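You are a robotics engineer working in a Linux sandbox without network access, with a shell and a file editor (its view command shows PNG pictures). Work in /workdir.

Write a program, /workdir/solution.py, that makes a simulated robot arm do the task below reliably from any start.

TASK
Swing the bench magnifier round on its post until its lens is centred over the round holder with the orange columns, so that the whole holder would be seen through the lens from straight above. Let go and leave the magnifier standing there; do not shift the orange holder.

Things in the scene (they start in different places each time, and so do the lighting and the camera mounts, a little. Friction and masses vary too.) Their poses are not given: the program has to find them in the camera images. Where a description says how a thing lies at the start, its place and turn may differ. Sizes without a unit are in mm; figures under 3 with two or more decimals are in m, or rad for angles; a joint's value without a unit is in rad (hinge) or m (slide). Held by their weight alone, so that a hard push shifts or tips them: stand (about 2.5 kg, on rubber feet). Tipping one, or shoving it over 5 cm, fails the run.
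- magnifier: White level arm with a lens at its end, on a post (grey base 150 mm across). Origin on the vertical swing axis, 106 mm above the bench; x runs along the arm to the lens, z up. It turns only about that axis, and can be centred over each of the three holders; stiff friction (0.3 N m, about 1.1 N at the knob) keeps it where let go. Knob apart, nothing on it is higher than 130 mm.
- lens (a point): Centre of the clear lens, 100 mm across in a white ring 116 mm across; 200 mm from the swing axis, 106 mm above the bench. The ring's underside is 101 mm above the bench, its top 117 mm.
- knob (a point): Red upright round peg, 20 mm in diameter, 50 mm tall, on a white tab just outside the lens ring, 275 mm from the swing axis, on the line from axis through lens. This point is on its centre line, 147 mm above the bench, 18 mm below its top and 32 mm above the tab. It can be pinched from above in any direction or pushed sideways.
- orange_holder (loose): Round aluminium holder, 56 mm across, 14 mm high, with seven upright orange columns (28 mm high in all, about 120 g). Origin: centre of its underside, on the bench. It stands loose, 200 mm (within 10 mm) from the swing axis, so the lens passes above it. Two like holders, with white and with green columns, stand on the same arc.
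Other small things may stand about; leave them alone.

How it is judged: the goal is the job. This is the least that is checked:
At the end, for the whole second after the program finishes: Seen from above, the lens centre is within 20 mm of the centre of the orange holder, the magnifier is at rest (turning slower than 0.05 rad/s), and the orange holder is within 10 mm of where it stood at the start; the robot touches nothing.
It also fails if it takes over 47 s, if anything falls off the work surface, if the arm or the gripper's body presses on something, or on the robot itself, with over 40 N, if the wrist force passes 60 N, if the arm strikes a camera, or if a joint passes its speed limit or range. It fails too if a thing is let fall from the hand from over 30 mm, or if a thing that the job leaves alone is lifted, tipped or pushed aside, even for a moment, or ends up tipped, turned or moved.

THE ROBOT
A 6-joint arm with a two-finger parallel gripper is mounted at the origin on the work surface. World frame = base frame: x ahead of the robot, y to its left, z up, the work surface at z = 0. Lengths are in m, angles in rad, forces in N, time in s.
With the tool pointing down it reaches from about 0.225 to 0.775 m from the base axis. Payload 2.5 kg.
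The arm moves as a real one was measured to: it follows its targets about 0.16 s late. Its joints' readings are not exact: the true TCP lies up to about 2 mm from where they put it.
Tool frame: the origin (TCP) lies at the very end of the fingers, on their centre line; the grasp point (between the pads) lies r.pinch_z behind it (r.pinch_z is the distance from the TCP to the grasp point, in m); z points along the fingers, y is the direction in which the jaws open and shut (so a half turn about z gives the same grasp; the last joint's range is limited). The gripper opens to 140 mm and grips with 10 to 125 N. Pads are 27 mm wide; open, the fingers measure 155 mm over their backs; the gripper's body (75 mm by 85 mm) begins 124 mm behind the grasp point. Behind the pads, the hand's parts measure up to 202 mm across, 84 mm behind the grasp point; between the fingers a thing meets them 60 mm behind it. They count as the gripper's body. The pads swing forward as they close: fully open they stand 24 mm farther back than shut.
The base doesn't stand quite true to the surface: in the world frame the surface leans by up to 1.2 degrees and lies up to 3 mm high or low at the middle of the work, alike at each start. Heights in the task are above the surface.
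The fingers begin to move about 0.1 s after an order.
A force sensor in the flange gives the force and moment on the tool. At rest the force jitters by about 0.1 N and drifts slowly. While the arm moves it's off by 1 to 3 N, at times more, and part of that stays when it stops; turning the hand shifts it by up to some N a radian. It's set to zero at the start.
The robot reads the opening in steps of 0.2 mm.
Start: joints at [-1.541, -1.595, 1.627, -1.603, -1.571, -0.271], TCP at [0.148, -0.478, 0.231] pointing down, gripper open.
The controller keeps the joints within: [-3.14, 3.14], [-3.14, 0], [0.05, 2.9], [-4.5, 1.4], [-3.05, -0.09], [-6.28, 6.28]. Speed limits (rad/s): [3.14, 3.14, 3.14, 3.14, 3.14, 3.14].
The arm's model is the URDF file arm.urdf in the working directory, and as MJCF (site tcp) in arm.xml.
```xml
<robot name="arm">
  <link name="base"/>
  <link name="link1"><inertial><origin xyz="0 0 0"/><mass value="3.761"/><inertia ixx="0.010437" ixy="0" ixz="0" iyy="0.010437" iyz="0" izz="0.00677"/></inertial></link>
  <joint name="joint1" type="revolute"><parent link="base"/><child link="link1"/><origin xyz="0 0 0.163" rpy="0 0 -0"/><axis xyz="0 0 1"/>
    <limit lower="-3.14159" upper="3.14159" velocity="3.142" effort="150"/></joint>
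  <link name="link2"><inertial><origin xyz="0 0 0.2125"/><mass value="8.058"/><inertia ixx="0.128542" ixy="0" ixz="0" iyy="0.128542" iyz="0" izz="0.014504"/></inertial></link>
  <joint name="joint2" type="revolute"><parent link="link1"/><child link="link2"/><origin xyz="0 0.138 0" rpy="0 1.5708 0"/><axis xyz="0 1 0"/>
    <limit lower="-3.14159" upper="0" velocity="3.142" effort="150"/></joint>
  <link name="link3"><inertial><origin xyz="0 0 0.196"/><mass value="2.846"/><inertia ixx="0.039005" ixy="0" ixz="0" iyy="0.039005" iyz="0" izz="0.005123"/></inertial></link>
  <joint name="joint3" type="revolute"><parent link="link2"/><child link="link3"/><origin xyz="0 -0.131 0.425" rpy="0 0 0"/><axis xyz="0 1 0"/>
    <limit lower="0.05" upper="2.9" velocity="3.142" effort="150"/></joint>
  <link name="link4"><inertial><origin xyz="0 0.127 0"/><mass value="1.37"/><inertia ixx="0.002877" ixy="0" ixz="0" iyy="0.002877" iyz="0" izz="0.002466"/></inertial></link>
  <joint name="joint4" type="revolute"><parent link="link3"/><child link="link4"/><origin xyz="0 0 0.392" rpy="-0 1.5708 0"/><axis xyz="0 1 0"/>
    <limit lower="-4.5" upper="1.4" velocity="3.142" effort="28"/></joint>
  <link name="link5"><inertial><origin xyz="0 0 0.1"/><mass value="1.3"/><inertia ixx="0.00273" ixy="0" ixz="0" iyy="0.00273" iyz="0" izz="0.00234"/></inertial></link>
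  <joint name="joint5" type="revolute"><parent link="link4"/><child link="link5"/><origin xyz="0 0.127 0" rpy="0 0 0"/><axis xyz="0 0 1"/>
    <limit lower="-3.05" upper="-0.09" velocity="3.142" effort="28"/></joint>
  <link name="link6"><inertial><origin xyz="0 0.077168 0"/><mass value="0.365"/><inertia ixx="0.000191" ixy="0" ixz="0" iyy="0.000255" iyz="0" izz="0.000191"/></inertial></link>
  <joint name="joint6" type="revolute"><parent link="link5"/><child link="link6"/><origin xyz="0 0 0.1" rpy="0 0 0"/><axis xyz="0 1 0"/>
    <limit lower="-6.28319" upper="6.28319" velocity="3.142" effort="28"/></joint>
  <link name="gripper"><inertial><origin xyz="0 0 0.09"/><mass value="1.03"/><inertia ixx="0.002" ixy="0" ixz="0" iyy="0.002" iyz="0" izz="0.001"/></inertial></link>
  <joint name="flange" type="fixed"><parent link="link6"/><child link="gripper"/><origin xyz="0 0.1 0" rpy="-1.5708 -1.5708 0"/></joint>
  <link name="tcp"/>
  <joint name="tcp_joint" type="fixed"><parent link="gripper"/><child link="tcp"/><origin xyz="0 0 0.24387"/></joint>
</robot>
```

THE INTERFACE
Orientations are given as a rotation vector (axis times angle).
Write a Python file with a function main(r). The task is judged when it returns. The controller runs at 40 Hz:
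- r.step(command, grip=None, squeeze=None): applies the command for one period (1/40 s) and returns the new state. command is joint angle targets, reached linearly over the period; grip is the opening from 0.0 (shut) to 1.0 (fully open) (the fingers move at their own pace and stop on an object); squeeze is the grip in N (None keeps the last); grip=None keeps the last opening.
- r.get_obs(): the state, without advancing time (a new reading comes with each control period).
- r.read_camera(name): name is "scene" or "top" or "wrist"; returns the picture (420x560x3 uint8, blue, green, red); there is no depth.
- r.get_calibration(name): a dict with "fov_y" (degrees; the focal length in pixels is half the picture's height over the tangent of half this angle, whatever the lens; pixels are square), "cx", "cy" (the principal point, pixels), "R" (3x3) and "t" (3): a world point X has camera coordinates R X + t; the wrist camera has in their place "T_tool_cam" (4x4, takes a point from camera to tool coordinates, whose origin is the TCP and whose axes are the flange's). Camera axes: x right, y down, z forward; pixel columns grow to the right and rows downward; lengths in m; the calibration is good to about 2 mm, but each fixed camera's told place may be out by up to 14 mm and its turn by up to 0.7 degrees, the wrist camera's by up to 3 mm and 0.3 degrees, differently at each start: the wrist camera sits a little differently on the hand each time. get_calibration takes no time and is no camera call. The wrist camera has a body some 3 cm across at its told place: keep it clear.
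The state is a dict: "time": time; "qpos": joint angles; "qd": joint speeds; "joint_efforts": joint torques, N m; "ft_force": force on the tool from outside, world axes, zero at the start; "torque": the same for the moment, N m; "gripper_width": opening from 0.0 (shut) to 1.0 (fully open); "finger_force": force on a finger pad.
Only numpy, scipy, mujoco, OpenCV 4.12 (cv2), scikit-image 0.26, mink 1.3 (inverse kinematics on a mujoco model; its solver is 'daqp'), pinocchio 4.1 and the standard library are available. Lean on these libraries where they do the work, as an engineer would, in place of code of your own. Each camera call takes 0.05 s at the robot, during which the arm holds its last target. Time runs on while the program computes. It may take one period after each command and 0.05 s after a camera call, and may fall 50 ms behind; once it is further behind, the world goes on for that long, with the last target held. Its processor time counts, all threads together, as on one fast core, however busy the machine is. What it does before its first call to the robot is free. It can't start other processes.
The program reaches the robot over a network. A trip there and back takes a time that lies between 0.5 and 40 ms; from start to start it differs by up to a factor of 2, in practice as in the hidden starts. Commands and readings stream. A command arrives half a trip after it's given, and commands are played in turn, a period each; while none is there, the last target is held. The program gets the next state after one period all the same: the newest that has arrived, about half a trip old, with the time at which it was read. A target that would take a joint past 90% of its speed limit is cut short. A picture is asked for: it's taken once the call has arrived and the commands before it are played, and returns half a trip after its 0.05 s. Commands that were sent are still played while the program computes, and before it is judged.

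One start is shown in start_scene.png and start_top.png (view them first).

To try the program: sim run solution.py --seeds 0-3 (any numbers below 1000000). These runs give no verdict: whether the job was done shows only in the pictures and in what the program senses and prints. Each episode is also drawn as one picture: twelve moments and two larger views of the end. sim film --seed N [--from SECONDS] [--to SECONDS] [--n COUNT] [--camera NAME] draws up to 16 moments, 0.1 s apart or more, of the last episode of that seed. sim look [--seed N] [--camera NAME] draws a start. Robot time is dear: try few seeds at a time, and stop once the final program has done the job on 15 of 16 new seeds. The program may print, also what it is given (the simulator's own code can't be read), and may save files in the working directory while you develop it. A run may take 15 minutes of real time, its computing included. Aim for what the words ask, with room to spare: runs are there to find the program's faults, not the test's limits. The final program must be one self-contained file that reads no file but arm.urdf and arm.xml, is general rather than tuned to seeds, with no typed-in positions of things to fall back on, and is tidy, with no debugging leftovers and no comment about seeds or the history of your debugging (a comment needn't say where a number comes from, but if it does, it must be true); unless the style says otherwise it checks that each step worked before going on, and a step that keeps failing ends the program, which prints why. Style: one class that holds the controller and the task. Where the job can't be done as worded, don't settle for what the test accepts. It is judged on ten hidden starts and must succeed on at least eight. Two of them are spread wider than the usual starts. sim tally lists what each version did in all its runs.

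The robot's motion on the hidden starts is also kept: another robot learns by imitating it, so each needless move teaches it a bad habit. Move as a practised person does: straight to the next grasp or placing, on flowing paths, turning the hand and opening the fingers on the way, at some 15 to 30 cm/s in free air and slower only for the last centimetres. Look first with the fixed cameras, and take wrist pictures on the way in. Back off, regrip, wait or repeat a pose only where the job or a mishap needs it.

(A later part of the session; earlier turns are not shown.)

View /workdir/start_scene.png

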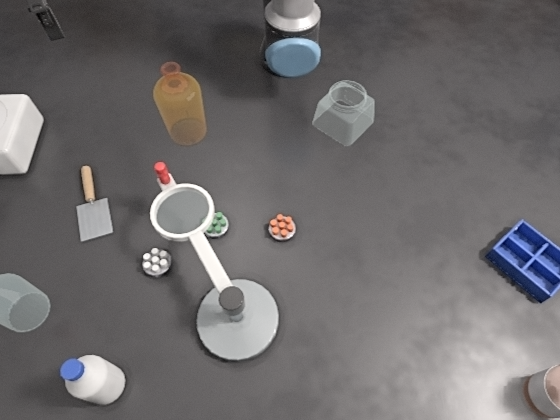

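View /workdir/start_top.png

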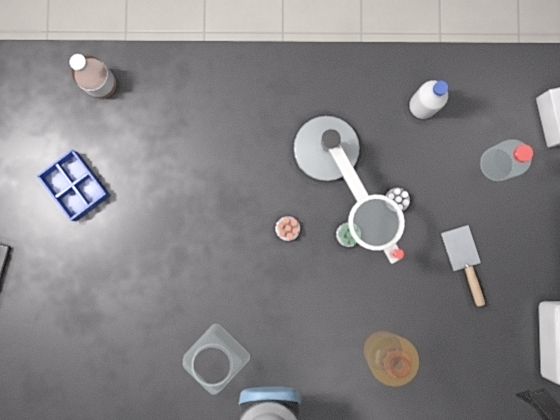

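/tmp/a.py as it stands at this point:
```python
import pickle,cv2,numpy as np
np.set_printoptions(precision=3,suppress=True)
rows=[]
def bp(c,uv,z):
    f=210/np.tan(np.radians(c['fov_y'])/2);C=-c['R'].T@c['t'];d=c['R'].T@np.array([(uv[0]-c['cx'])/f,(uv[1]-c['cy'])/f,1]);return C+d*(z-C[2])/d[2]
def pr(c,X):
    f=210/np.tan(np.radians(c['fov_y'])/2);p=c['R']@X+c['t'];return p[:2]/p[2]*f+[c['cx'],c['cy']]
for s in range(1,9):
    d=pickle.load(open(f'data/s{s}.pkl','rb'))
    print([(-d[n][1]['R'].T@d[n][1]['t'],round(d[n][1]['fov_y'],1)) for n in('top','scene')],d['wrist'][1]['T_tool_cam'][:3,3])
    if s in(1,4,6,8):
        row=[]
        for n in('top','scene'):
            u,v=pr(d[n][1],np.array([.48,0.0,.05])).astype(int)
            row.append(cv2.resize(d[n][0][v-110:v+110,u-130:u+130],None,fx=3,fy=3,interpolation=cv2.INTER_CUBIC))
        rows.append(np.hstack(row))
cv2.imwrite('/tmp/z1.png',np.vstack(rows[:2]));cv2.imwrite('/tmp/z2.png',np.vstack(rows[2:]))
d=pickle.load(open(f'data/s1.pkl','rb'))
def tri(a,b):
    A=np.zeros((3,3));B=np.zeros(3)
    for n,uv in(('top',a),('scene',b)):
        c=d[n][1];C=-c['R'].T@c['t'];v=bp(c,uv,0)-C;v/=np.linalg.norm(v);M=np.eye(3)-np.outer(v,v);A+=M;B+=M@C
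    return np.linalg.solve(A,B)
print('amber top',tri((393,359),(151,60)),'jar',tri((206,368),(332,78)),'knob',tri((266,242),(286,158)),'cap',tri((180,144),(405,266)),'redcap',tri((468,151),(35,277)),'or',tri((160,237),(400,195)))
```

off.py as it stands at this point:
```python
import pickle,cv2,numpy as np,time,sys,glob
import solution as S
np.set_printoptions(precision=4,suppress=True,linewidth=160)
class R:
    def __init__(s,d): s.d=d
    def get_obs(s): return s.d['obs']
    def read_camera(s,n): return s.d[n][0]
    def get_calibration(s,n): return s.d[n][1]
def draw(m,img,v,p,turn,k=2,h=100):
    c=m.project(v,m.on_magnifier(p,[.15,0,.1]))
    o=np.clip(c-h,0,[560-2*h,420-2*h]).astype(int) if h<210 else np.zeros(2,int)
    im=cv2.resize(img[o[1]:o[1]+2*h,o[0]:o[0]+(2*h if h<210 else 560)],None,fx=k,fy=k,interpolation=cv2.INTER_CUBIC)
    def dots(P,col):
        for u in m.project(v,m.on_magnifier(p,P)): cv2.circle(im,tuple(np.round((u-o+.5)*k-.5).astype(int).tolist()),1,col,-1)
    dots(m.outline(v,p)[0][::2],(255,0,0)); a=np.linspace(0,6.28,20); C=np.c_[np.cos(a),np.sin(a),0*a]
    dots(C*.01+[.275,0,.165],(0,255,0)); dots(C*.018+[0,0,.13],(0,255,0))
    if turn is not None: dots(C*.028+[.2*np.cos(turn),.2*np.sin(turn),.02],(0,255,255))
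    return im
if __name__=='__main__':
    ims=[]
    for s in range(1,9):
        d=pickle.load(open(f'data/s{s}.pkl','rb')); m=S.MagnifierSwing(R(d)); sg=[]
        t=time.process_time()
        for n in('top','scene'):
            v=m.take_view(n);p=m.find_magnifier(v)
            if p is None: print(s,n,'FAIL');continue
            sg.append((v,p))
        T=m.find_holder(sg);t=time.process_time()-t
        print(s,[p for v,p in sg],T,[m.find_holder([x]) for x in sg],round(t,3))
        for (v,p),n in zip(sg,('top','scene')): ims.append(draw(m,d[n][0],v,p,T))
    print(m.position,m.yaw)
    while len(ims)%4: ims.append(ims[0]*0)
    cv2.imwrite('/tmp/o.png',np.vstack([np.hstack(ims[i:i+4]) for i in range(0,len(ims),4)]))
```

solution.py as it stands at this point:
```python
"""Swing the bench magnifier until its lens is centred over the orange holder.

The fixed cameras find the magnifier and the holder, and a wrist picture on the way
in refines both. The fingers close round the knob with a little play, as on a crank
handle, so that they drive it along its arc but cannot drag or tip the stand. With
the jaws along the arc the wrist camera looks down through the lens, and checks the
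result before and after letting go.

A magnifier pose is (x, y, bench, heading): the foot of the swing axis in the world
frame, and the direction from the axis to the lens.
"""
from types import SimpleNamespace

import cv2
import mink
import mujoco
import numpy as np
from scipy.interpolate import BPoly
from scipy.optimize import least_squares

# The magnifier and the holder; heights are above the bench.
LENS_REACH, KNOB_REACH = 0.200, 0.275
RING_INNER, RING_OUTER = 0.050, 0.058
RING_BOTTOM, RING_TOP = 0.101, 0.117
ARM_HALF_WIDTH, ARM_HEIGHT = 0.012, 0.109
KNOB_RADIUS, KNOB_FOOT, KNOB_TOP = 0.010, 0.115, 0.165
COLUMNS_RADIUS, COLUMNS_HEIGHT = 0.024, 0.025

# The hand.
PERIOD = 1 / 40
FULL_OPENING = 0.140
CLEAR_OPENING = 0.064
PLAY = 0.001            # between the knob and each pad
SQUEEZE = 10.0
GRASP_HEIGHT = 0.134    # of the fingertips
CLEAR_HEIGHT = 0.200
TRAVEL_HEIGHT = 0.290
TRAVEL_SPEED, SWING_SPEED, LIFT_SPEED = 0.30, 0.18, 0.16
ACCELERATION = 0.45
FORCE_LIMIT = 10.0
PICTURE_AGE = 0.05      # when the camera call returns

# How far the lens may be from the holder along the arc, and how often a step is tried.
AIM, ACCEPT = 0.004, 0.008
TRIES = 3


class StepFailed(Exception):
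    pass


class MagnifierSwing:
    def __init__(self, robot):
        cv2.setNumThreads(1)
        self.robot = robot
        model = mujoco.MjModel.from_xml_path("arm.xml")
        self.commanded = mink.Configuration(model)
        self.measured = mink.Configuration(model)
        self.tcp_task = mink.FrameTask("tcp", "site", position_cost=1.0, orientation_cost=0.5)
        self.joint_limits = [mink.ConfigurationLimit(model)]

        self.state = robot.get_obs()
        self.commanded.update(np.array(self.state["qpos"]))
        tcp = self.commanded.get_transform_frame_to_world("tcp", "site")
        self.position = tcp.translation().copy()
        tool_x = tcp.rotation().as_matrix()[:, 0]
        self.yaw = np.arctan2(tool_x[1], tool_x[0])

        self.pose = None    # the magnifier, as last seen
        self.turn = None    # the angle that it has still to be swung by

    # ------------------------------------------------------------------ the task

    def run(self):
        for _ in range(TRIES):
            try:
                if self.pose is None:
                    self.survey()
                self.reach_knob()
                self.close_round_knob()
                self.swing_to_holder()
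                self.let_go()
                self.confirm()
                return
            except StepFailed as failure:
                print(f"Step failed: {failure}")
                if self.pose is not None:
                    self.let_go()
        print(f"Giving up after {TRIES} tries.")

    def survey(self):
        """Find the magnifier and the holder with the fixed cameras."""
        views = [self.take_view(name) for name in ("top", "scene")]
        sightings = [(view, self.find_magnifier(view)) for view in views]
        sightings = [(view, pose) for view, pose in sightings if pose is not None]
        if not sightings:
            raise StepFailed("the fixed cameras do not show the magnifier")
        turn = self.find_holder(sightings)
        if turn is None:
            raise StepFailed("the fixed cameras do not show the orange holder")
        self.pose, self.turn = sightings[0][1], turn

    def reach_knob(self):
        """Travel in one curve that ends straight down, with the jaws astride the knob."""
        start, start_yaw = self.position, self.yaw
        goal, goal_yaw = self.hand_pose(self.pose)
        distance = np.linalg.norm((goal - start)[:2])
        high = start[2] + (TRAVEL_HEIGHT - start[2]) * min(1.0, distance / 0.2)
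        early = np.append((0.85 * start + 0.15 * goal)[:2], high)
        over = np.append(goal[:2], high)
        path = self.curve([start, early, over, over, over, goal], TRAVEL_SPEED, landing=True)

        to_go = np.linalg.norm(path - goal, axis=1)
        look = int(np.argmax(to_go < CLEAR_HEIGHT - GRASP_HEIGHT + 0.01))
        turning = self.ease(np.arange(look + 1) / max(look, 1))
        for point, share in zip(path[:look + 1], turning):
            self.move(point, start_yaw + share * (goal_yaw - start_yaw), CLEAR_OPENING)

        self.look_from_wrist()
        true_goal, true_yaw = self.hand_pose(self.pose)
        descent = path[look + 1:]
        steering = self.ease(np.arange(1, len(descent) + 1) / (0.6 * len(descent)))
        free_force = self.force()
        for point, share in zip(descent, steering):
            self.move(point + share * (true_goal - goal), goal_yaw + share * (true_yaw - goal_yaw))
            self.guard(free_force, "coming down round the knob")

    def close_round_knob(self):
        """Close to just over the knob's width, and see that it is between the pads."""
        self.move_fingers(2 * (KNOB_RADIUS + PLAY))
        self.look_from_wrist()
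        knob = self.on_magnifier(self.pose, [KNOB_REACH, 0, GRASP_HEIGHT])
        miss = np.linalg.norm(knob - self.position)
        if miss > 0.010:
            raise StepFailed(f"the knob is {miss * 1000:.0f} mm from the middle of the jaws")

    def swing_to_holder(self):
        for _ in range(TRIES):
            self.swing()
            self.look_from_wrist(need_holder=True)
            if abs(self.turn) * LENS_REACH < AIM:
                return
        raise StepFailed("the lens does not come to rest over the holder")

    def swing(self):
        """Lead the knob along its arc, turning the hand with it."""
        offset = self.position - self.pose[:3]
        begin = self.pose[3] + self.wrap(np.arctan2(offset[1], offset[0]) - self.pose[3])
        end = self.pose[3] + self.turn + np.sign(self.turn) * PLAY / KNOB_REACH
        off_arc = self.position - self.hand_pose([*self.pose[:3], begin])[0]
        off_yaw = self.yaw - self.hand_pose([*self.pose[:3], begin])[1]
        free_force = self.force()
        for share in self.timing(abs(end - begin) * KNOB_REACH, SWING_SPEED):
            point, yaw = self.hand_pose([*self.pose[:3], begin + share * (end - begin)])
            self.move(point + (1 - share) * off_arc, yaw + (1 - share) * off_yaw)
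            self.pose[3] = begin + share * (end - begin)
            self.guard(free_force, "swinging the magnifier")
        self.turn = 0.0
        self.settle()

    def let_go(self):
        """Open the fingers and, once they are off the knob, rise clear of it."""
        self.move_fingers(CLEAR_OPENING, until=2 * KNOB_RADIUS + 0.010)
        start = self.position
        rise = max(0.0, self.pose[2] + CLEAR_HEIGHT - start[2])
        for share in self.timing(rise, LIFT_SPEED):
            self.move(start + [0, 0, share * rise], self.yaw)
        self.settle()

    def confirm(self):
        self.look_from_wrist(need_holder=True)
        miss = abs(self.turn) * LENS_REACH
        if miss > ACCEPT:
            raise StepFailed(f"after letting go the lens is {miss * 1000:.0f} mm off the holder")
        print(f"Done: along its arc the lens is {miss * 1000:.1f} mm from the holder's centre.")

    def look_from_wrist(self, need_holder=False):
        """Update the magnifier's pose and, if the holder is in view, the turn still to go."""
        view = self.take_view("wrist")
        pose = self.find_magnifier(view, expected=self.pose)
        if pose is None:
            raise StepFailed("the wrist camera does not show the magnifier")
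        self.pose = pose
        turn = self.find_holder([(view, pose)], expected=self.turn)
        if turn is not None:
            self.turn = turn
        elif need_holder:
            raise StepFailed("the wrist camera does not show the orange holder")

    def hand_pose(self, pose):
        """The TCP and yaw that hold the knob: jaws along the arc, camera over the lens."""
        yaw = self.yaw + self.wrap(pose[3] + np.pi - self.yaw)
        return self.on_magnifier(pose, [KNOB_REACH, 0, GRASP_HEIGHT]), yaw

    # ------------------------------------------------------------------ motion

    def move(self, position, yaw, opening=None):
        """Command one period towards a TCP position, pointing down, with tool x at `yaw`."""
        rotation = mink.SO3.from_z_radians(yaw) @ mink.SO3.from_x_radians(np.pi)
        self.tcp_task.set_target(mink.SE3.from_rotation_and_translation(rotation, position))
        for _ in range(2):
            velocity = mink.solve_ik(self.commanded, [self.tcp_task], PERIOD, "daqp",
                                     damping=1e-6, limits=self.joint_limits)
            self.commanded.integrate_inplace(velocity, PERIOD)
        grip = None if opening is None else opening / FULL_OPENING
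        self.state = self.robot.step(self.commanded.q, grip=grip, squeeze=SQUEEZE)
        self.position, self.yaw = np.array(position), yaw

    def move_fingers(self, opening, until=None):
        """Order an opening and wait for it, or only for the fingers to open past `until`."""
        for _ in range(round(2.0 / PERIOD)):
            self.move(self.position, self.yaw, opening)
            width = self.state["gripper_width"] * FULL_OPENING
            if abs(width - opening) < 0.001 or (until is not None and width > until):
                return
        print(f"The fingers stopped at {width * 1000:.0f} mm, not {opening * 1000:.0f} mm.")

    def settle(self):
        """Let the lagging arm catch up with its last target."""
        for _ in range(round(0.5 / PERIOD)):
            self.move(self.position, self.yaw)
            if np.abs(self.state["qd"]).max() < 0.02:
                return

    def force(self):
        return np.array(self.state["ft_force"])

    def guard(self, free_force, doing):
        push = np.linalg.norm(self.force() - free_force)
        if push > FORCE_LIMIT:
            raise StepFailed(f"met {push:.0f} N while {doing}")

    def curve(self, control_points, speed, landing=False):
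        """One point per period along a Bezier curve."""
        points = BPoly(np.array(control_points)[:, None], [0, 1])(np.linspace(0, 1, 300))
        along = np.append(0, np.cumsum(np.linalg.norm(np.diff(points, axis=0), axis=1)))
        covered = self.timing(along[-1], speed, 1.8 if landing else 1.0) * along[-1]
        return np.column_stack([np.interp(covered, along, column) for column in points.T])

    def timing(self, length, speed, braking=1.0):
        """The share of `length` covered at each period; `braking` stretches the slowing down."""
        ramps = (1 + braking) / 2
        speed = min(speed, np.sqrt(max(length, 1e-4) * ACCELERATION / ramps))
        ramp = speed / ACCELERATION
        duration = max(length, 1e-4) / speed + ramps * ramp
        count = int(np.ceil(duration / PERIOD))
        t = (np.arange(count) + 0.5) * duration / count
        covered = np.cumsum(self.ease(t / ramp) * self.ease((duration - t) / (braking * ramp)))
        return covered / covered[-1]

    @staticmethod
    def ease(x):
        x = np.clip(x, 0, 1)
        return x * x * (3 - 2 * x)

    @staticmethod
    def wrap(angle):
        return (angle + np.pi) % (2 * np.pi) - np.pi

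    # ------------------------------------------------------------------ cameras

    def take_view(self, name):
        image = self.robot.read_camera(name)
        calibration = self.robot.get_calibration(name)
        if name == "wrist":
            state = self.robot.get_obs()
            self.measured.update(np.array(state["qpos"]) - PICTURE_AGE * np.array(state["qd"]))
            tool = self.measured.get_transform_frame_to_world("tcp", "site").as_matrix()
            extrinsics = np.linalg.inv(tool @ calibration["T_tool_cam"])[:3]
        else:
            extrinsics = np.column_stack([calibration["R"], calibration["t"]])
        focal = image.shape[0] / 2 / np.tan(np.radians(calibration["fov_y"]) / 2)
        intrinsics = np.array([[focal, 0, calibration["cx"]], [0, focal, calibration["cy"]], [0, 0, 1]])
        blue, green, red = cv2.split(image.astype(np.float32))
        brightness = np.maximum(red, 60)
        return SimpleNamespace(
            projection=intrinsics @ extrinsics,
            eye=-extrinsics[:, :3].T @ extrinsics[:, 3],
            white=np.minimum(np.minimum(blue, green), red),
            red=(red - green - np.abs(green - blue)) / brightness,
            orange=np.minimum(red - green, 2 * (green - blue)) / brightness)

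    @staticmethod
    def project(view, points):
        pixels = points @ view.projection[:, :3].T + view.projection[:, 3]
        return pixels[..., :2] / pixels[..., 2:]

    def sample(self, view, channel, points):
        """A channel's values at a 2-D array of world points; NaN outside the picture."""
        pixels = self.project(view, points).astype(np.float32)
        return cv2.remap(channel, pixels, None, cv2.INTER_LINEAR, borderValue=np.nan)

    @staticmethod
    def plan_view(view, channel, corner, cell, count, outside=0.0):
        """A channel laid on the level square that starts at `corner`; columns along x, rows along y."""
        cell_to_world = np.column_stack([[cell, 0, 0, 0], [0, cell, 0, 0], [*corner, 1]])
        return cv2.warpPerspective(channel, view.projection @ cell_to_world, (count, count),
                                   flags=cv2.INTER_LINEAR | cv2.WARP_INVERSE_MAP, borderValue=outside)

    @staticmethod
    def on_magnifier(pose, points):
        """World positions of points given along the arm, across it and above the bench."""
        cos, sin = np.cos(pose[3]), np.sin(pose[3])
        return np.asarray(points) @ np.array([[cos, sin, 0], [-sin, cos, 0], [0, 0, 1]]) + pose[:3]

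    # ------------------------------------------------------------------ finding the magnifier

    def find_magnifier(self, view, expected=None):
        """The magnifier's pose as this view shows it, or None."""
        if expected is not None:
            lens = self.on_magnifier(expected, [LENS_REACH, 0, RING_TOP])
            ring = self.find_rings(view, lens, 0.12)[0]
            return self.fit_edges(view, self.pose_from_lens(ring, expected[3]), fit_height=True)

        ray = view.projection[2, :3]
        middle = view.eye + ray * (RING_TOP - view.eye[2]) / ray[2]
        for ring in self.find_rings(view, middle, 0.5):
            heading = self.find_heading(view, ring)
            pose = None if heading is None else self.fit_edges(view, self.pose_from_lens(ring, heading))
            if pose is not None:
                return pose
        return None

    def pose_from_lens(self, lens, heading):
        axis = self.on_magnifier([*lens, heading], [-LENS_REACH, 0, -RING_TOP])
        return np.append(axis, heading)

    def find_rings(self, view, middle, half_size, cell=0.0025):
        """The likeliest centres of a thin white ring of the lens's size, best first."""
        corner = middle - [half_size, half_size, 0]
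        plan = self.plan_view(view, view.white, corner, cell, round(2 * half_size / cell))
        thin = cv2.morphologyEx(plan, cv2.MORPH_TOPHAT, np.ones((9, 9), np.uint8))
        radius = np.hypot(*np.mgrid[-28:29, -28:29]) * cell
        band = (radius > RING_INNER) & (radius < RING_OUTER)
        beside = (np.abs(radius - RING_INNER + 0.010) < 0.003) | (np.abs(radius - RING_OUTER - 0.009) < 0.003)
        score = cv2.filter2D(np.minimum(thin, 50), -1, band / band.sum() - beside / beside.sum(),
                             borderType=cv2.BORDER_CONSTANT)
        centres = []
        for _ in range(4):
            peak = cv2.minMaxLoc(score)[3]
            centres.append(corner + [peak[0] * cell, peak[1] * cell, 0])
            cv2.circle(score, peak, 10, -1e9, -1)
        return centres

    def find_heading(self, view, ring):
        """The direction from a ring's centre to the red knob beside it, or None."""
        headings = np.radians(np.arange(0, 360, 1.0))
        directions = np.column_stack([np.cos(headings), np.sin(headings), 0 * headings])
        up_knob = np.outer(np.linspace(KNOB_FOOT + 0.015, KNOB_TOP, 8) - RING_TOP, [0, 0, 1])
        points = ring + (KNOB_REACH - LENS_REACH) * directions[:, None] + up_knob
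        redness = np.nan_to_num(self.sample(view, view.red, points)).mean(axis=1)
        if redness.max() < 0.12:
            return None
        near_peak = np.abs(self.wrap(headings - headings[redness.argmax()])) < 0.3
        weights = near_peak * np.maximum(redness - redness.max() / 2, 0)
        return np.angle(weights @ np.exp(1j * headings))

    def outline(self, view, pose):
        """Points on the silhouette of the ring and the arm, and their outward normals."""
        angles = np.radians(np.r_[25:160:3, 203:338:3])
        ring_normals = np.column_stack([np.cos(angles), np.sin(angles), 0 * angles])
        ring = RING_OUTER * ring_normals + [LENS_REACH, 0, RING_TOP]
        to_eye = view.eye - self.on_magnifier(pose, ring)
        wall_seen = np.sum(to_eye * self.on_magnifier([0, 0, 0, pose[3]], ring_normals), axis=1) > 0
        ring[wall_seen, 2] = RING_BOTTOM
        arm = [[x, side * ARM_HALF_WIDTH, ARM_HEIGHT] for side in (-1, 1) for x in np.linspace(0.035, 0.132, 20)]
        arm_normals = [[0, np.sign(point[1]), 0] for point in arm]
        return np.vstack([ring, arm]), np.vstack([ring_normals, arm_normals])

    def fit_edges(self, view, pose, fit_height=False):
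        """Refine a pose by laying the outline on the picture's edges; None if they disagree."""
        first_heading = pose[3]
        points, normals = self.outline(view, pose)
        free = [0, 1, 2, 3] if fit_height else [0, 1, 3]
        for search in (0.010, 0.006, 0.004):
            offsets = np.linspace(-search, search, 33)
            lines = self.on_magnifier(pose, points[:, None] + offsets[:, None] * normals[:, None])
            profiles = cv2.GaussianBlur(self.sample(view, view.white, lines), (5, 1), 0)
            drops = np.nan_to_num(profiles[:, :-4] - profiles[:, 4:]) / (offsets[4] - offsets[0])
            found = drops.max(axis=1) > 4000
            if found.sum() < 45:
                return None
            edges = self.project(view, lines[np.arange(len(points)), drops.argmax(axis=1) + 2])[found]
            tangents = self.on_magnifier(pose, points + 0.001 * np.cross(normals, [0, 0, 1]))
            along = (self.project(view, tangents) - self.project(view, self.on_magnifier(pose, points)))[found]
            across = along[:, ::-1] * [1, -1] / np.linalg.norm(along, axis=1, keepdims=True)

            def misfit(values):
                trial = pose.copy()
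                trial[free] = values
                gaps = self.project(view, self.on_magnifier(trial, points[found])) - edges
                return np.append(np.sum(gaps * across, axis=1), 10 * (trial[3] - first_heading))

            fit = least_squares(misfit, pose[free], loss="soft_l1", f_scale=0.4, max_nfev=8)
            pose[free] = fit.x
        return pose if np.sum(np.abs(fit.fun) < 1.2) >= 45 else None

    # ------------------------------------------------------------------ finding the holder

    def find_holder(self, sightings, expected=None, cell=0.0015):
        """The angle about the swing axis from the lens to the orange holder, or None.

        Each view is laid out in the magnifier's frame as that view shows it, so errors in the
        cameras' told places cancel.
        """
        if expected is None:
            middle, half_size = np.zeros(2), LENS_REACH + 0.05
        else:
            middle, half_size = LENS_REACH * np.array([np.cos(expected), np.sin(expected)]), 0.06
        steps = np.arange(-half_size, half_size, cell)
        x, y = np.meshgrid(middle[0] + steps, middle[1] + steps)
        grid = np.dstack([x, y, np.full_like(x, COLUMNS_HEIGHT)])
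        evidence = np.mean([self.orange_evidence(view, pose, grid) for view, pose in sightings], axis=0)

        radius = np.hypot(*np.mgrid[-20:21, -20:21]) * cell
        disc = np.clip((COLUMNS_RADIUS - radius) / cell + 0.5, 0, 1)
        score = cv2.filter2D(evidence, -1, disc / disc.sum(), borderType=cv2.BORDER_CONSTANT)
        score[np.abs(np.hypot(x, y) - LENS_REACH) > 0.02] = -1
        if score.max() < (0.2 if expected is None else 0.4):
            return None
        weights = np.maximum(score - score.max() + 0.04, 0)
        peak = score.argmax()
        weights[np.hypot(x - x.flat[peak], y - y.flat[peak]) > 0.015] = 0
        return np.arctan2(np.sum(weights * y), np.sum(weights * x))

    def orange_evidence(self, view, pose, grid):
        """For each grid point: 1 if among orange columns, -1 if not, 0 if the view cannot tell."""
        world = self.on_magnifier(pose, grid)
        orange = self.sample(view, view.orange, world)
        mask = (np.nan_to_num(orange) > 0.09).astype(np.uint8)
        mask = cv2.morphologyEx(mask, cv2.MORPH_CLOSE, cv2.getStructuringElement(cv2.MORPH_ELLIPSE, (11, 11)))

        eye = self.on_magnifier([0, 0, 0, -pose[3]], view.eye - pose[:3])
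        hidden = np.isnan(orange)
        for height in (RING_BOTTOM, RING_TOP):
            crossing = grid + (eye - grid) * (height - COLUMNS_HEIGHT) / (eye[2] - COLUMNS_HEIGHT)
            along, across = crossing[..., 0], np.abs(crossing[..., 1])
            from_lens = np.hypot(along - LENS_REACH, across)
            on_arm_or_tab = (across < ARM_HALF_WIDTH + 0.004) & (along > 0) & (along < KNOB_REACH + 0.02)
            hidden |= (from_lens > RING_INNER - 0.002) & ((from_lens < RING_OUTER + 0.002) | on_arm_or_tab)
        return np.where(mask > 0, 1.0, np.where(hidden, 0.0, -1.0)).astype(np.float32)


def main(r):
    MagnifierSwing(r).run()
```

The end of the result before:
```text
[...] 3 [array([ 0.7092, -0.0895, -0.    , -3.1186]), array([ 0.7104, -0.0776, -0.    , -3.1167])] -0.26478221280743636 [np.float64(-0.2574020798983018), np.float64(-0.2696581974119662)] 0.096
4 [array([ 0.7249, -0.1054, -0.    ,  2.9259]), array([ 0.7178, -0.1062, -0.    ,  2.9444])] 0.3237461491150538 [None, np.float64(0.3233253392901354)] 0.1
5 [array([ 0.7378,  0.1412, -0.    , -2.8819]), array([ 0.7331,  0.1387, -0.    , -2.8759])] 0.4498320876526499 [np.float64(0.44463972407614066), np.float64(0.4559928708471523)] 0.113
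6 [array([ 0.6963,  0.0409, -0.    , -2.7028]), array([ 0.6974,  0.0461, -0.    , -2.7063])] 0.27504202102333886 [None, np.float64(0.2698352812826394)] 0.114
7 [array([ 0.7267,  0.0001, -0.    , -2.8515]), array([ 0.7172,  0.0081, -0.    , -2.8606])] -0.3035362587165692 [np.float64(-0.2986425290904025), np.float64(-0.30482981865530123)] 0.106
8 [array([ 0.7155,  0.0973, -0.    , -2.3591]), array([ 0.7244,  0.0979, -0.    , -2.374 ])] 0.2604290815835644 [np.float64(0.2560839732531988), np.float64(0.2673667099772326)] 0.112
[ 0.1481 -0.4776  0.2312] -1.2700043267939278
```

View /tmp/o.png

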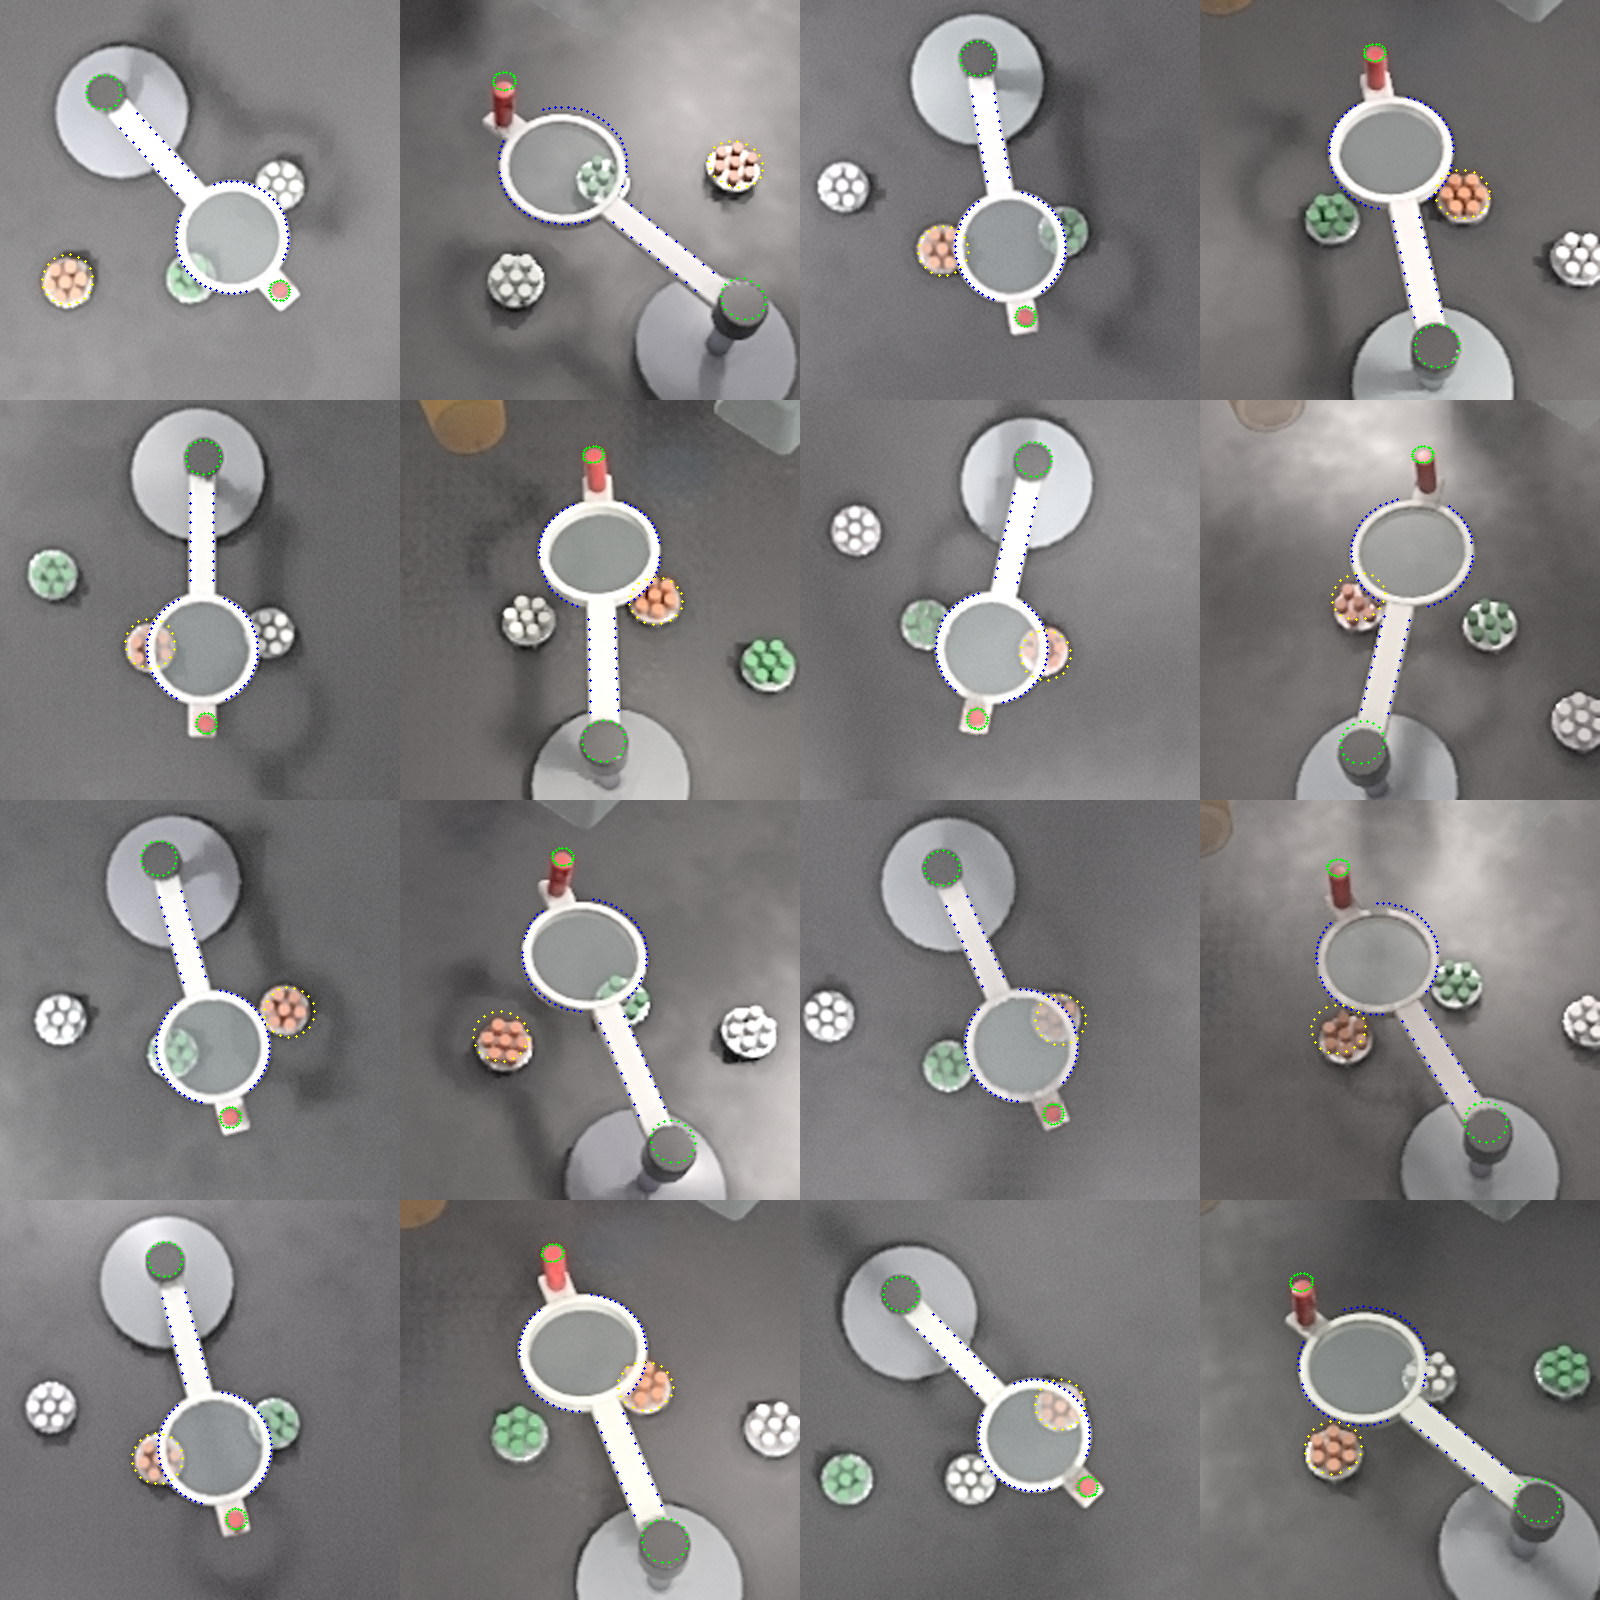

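```bash
cd /workdir; python3 - <<'E'
s=open('solution.py').read()
old=s[s.index("        ring[wall_seen, 2]"):s.index("        arm = [[x")]
s=s.replace(old,"""        ring[wall_seen] -= (RING_OUTER - RING_INNER) * ring_normals[wall_seen]
        ring_normals[wall_seen] *= -1
""")
s=s.replace('"""Points on the silhouette of the ring and the arm, and their outward normals."""','''"""Points on the edges of the ring's top and of the arm, with normals that point off the white.

        Where the ring's outer wall is in sight and blurs its edge, the inner edge is used.
        """''')
open('solution.py','w').write(s)
E
cat > /tmp/b.py <<'E'
import sys;sys.path.insert(0,'/workdir')
from off import *
rows=[]
for n in('top','scene'):
  cols=[]
  for s in range(1,9):
    d=pickle.load(open(f'data/s{s}.pkl','rb')); m=S.MagnifierSwing(R(d)); m.survey()
    v=m.take_view(n);p=m.find_magnifier(v);T=m.turn
    u=m.project(v,m.on_magnifier(p,[.2*np.cos(T),.2*np.sin(T),.025])).astype(int)
    sl=np.s_[u[1]-25:u[1]+25,u[0]-25:u[0]+25]
    im=d[n][0][sl];f=im.astype(float);b,g,r=f.transpose(2,0,1)
    G=lambda x:cv2.applyColorMap(np.clip(x/.3*255,0,255).astype(np.uint8),cv2.COLORMAP_JET)
    cols.append(cv2.resize(np.vstack([im,G(v.orange[sl]),G((r-g)/r),G((r-b)/r)]),None,fx=4,fy=4,interpolation=0))
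    print(s,n,p,im[23:28,23:28].reshape(-1,3).mean(0))
  rows.append(np.hstack(cols))
cv2.imwrite('/tmp/o.png',np.vstack(rows))
E
python3 /tmp/b.py
```

View /tmp/o.png

```text
1 top [ 0.6877  0.1947 -0.     -2.4328] [167.16 191.04 230.92]
2 top [ 0.758   0.0018 -0.     -2.949 ] [165.8  186.96 236.48]
3 top [ 0.7093 -0.0894 -0.     -3.1161] [219.28 224.36 234.08]
4 top [ 0.7252 -0.1053 -0.      2.9273] [228.24 230.84 239.84]
5 top [ 0.7383  0.141  -0.     -2.8863] [122.76 141.56 196.56]
6 top [ 0.6963  0.0409 -0.     -2.7028] [162.88 168.44 181.4 ]
7 top [ 0.727   0.0003 -0.     -2.8494] [175.8  188.84 218.56]
8 top [ 0.7156  0.0977 -0.     -2.356 ] [176.56 189.6  216.6 ]
1 scene [ 0.7031  0.1775 -0.     -2.4134] [179.92 195.88 237.76]
2 scene [ 0.7429  0.0097 -0.     -2.9484] [128.72 162.32 230.64]
3 scene [ 0.7106 -0.0776 -0.     -3.1164] [129.68 164.48 232.96]
4 scene [ 0.7217 -0.1079 -0.      2.9334] [149.72 160.88 201.4 ]
5 scene [ 0.7365  0.1409 -0.     -2.8593] [116.28 137.16 198.88]
6 scene [ 0.7023  0.0502 -0.     -2.6857] [ 80.84  96.44 134.88]
7 scene [ 0.7177  0.008  -0.     -2.8618] [147.24 180.04 240.72]
8 scene [ 0.7262  0.1028 -0.     -2.344 ] [128.4  153.08 205.52]
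```

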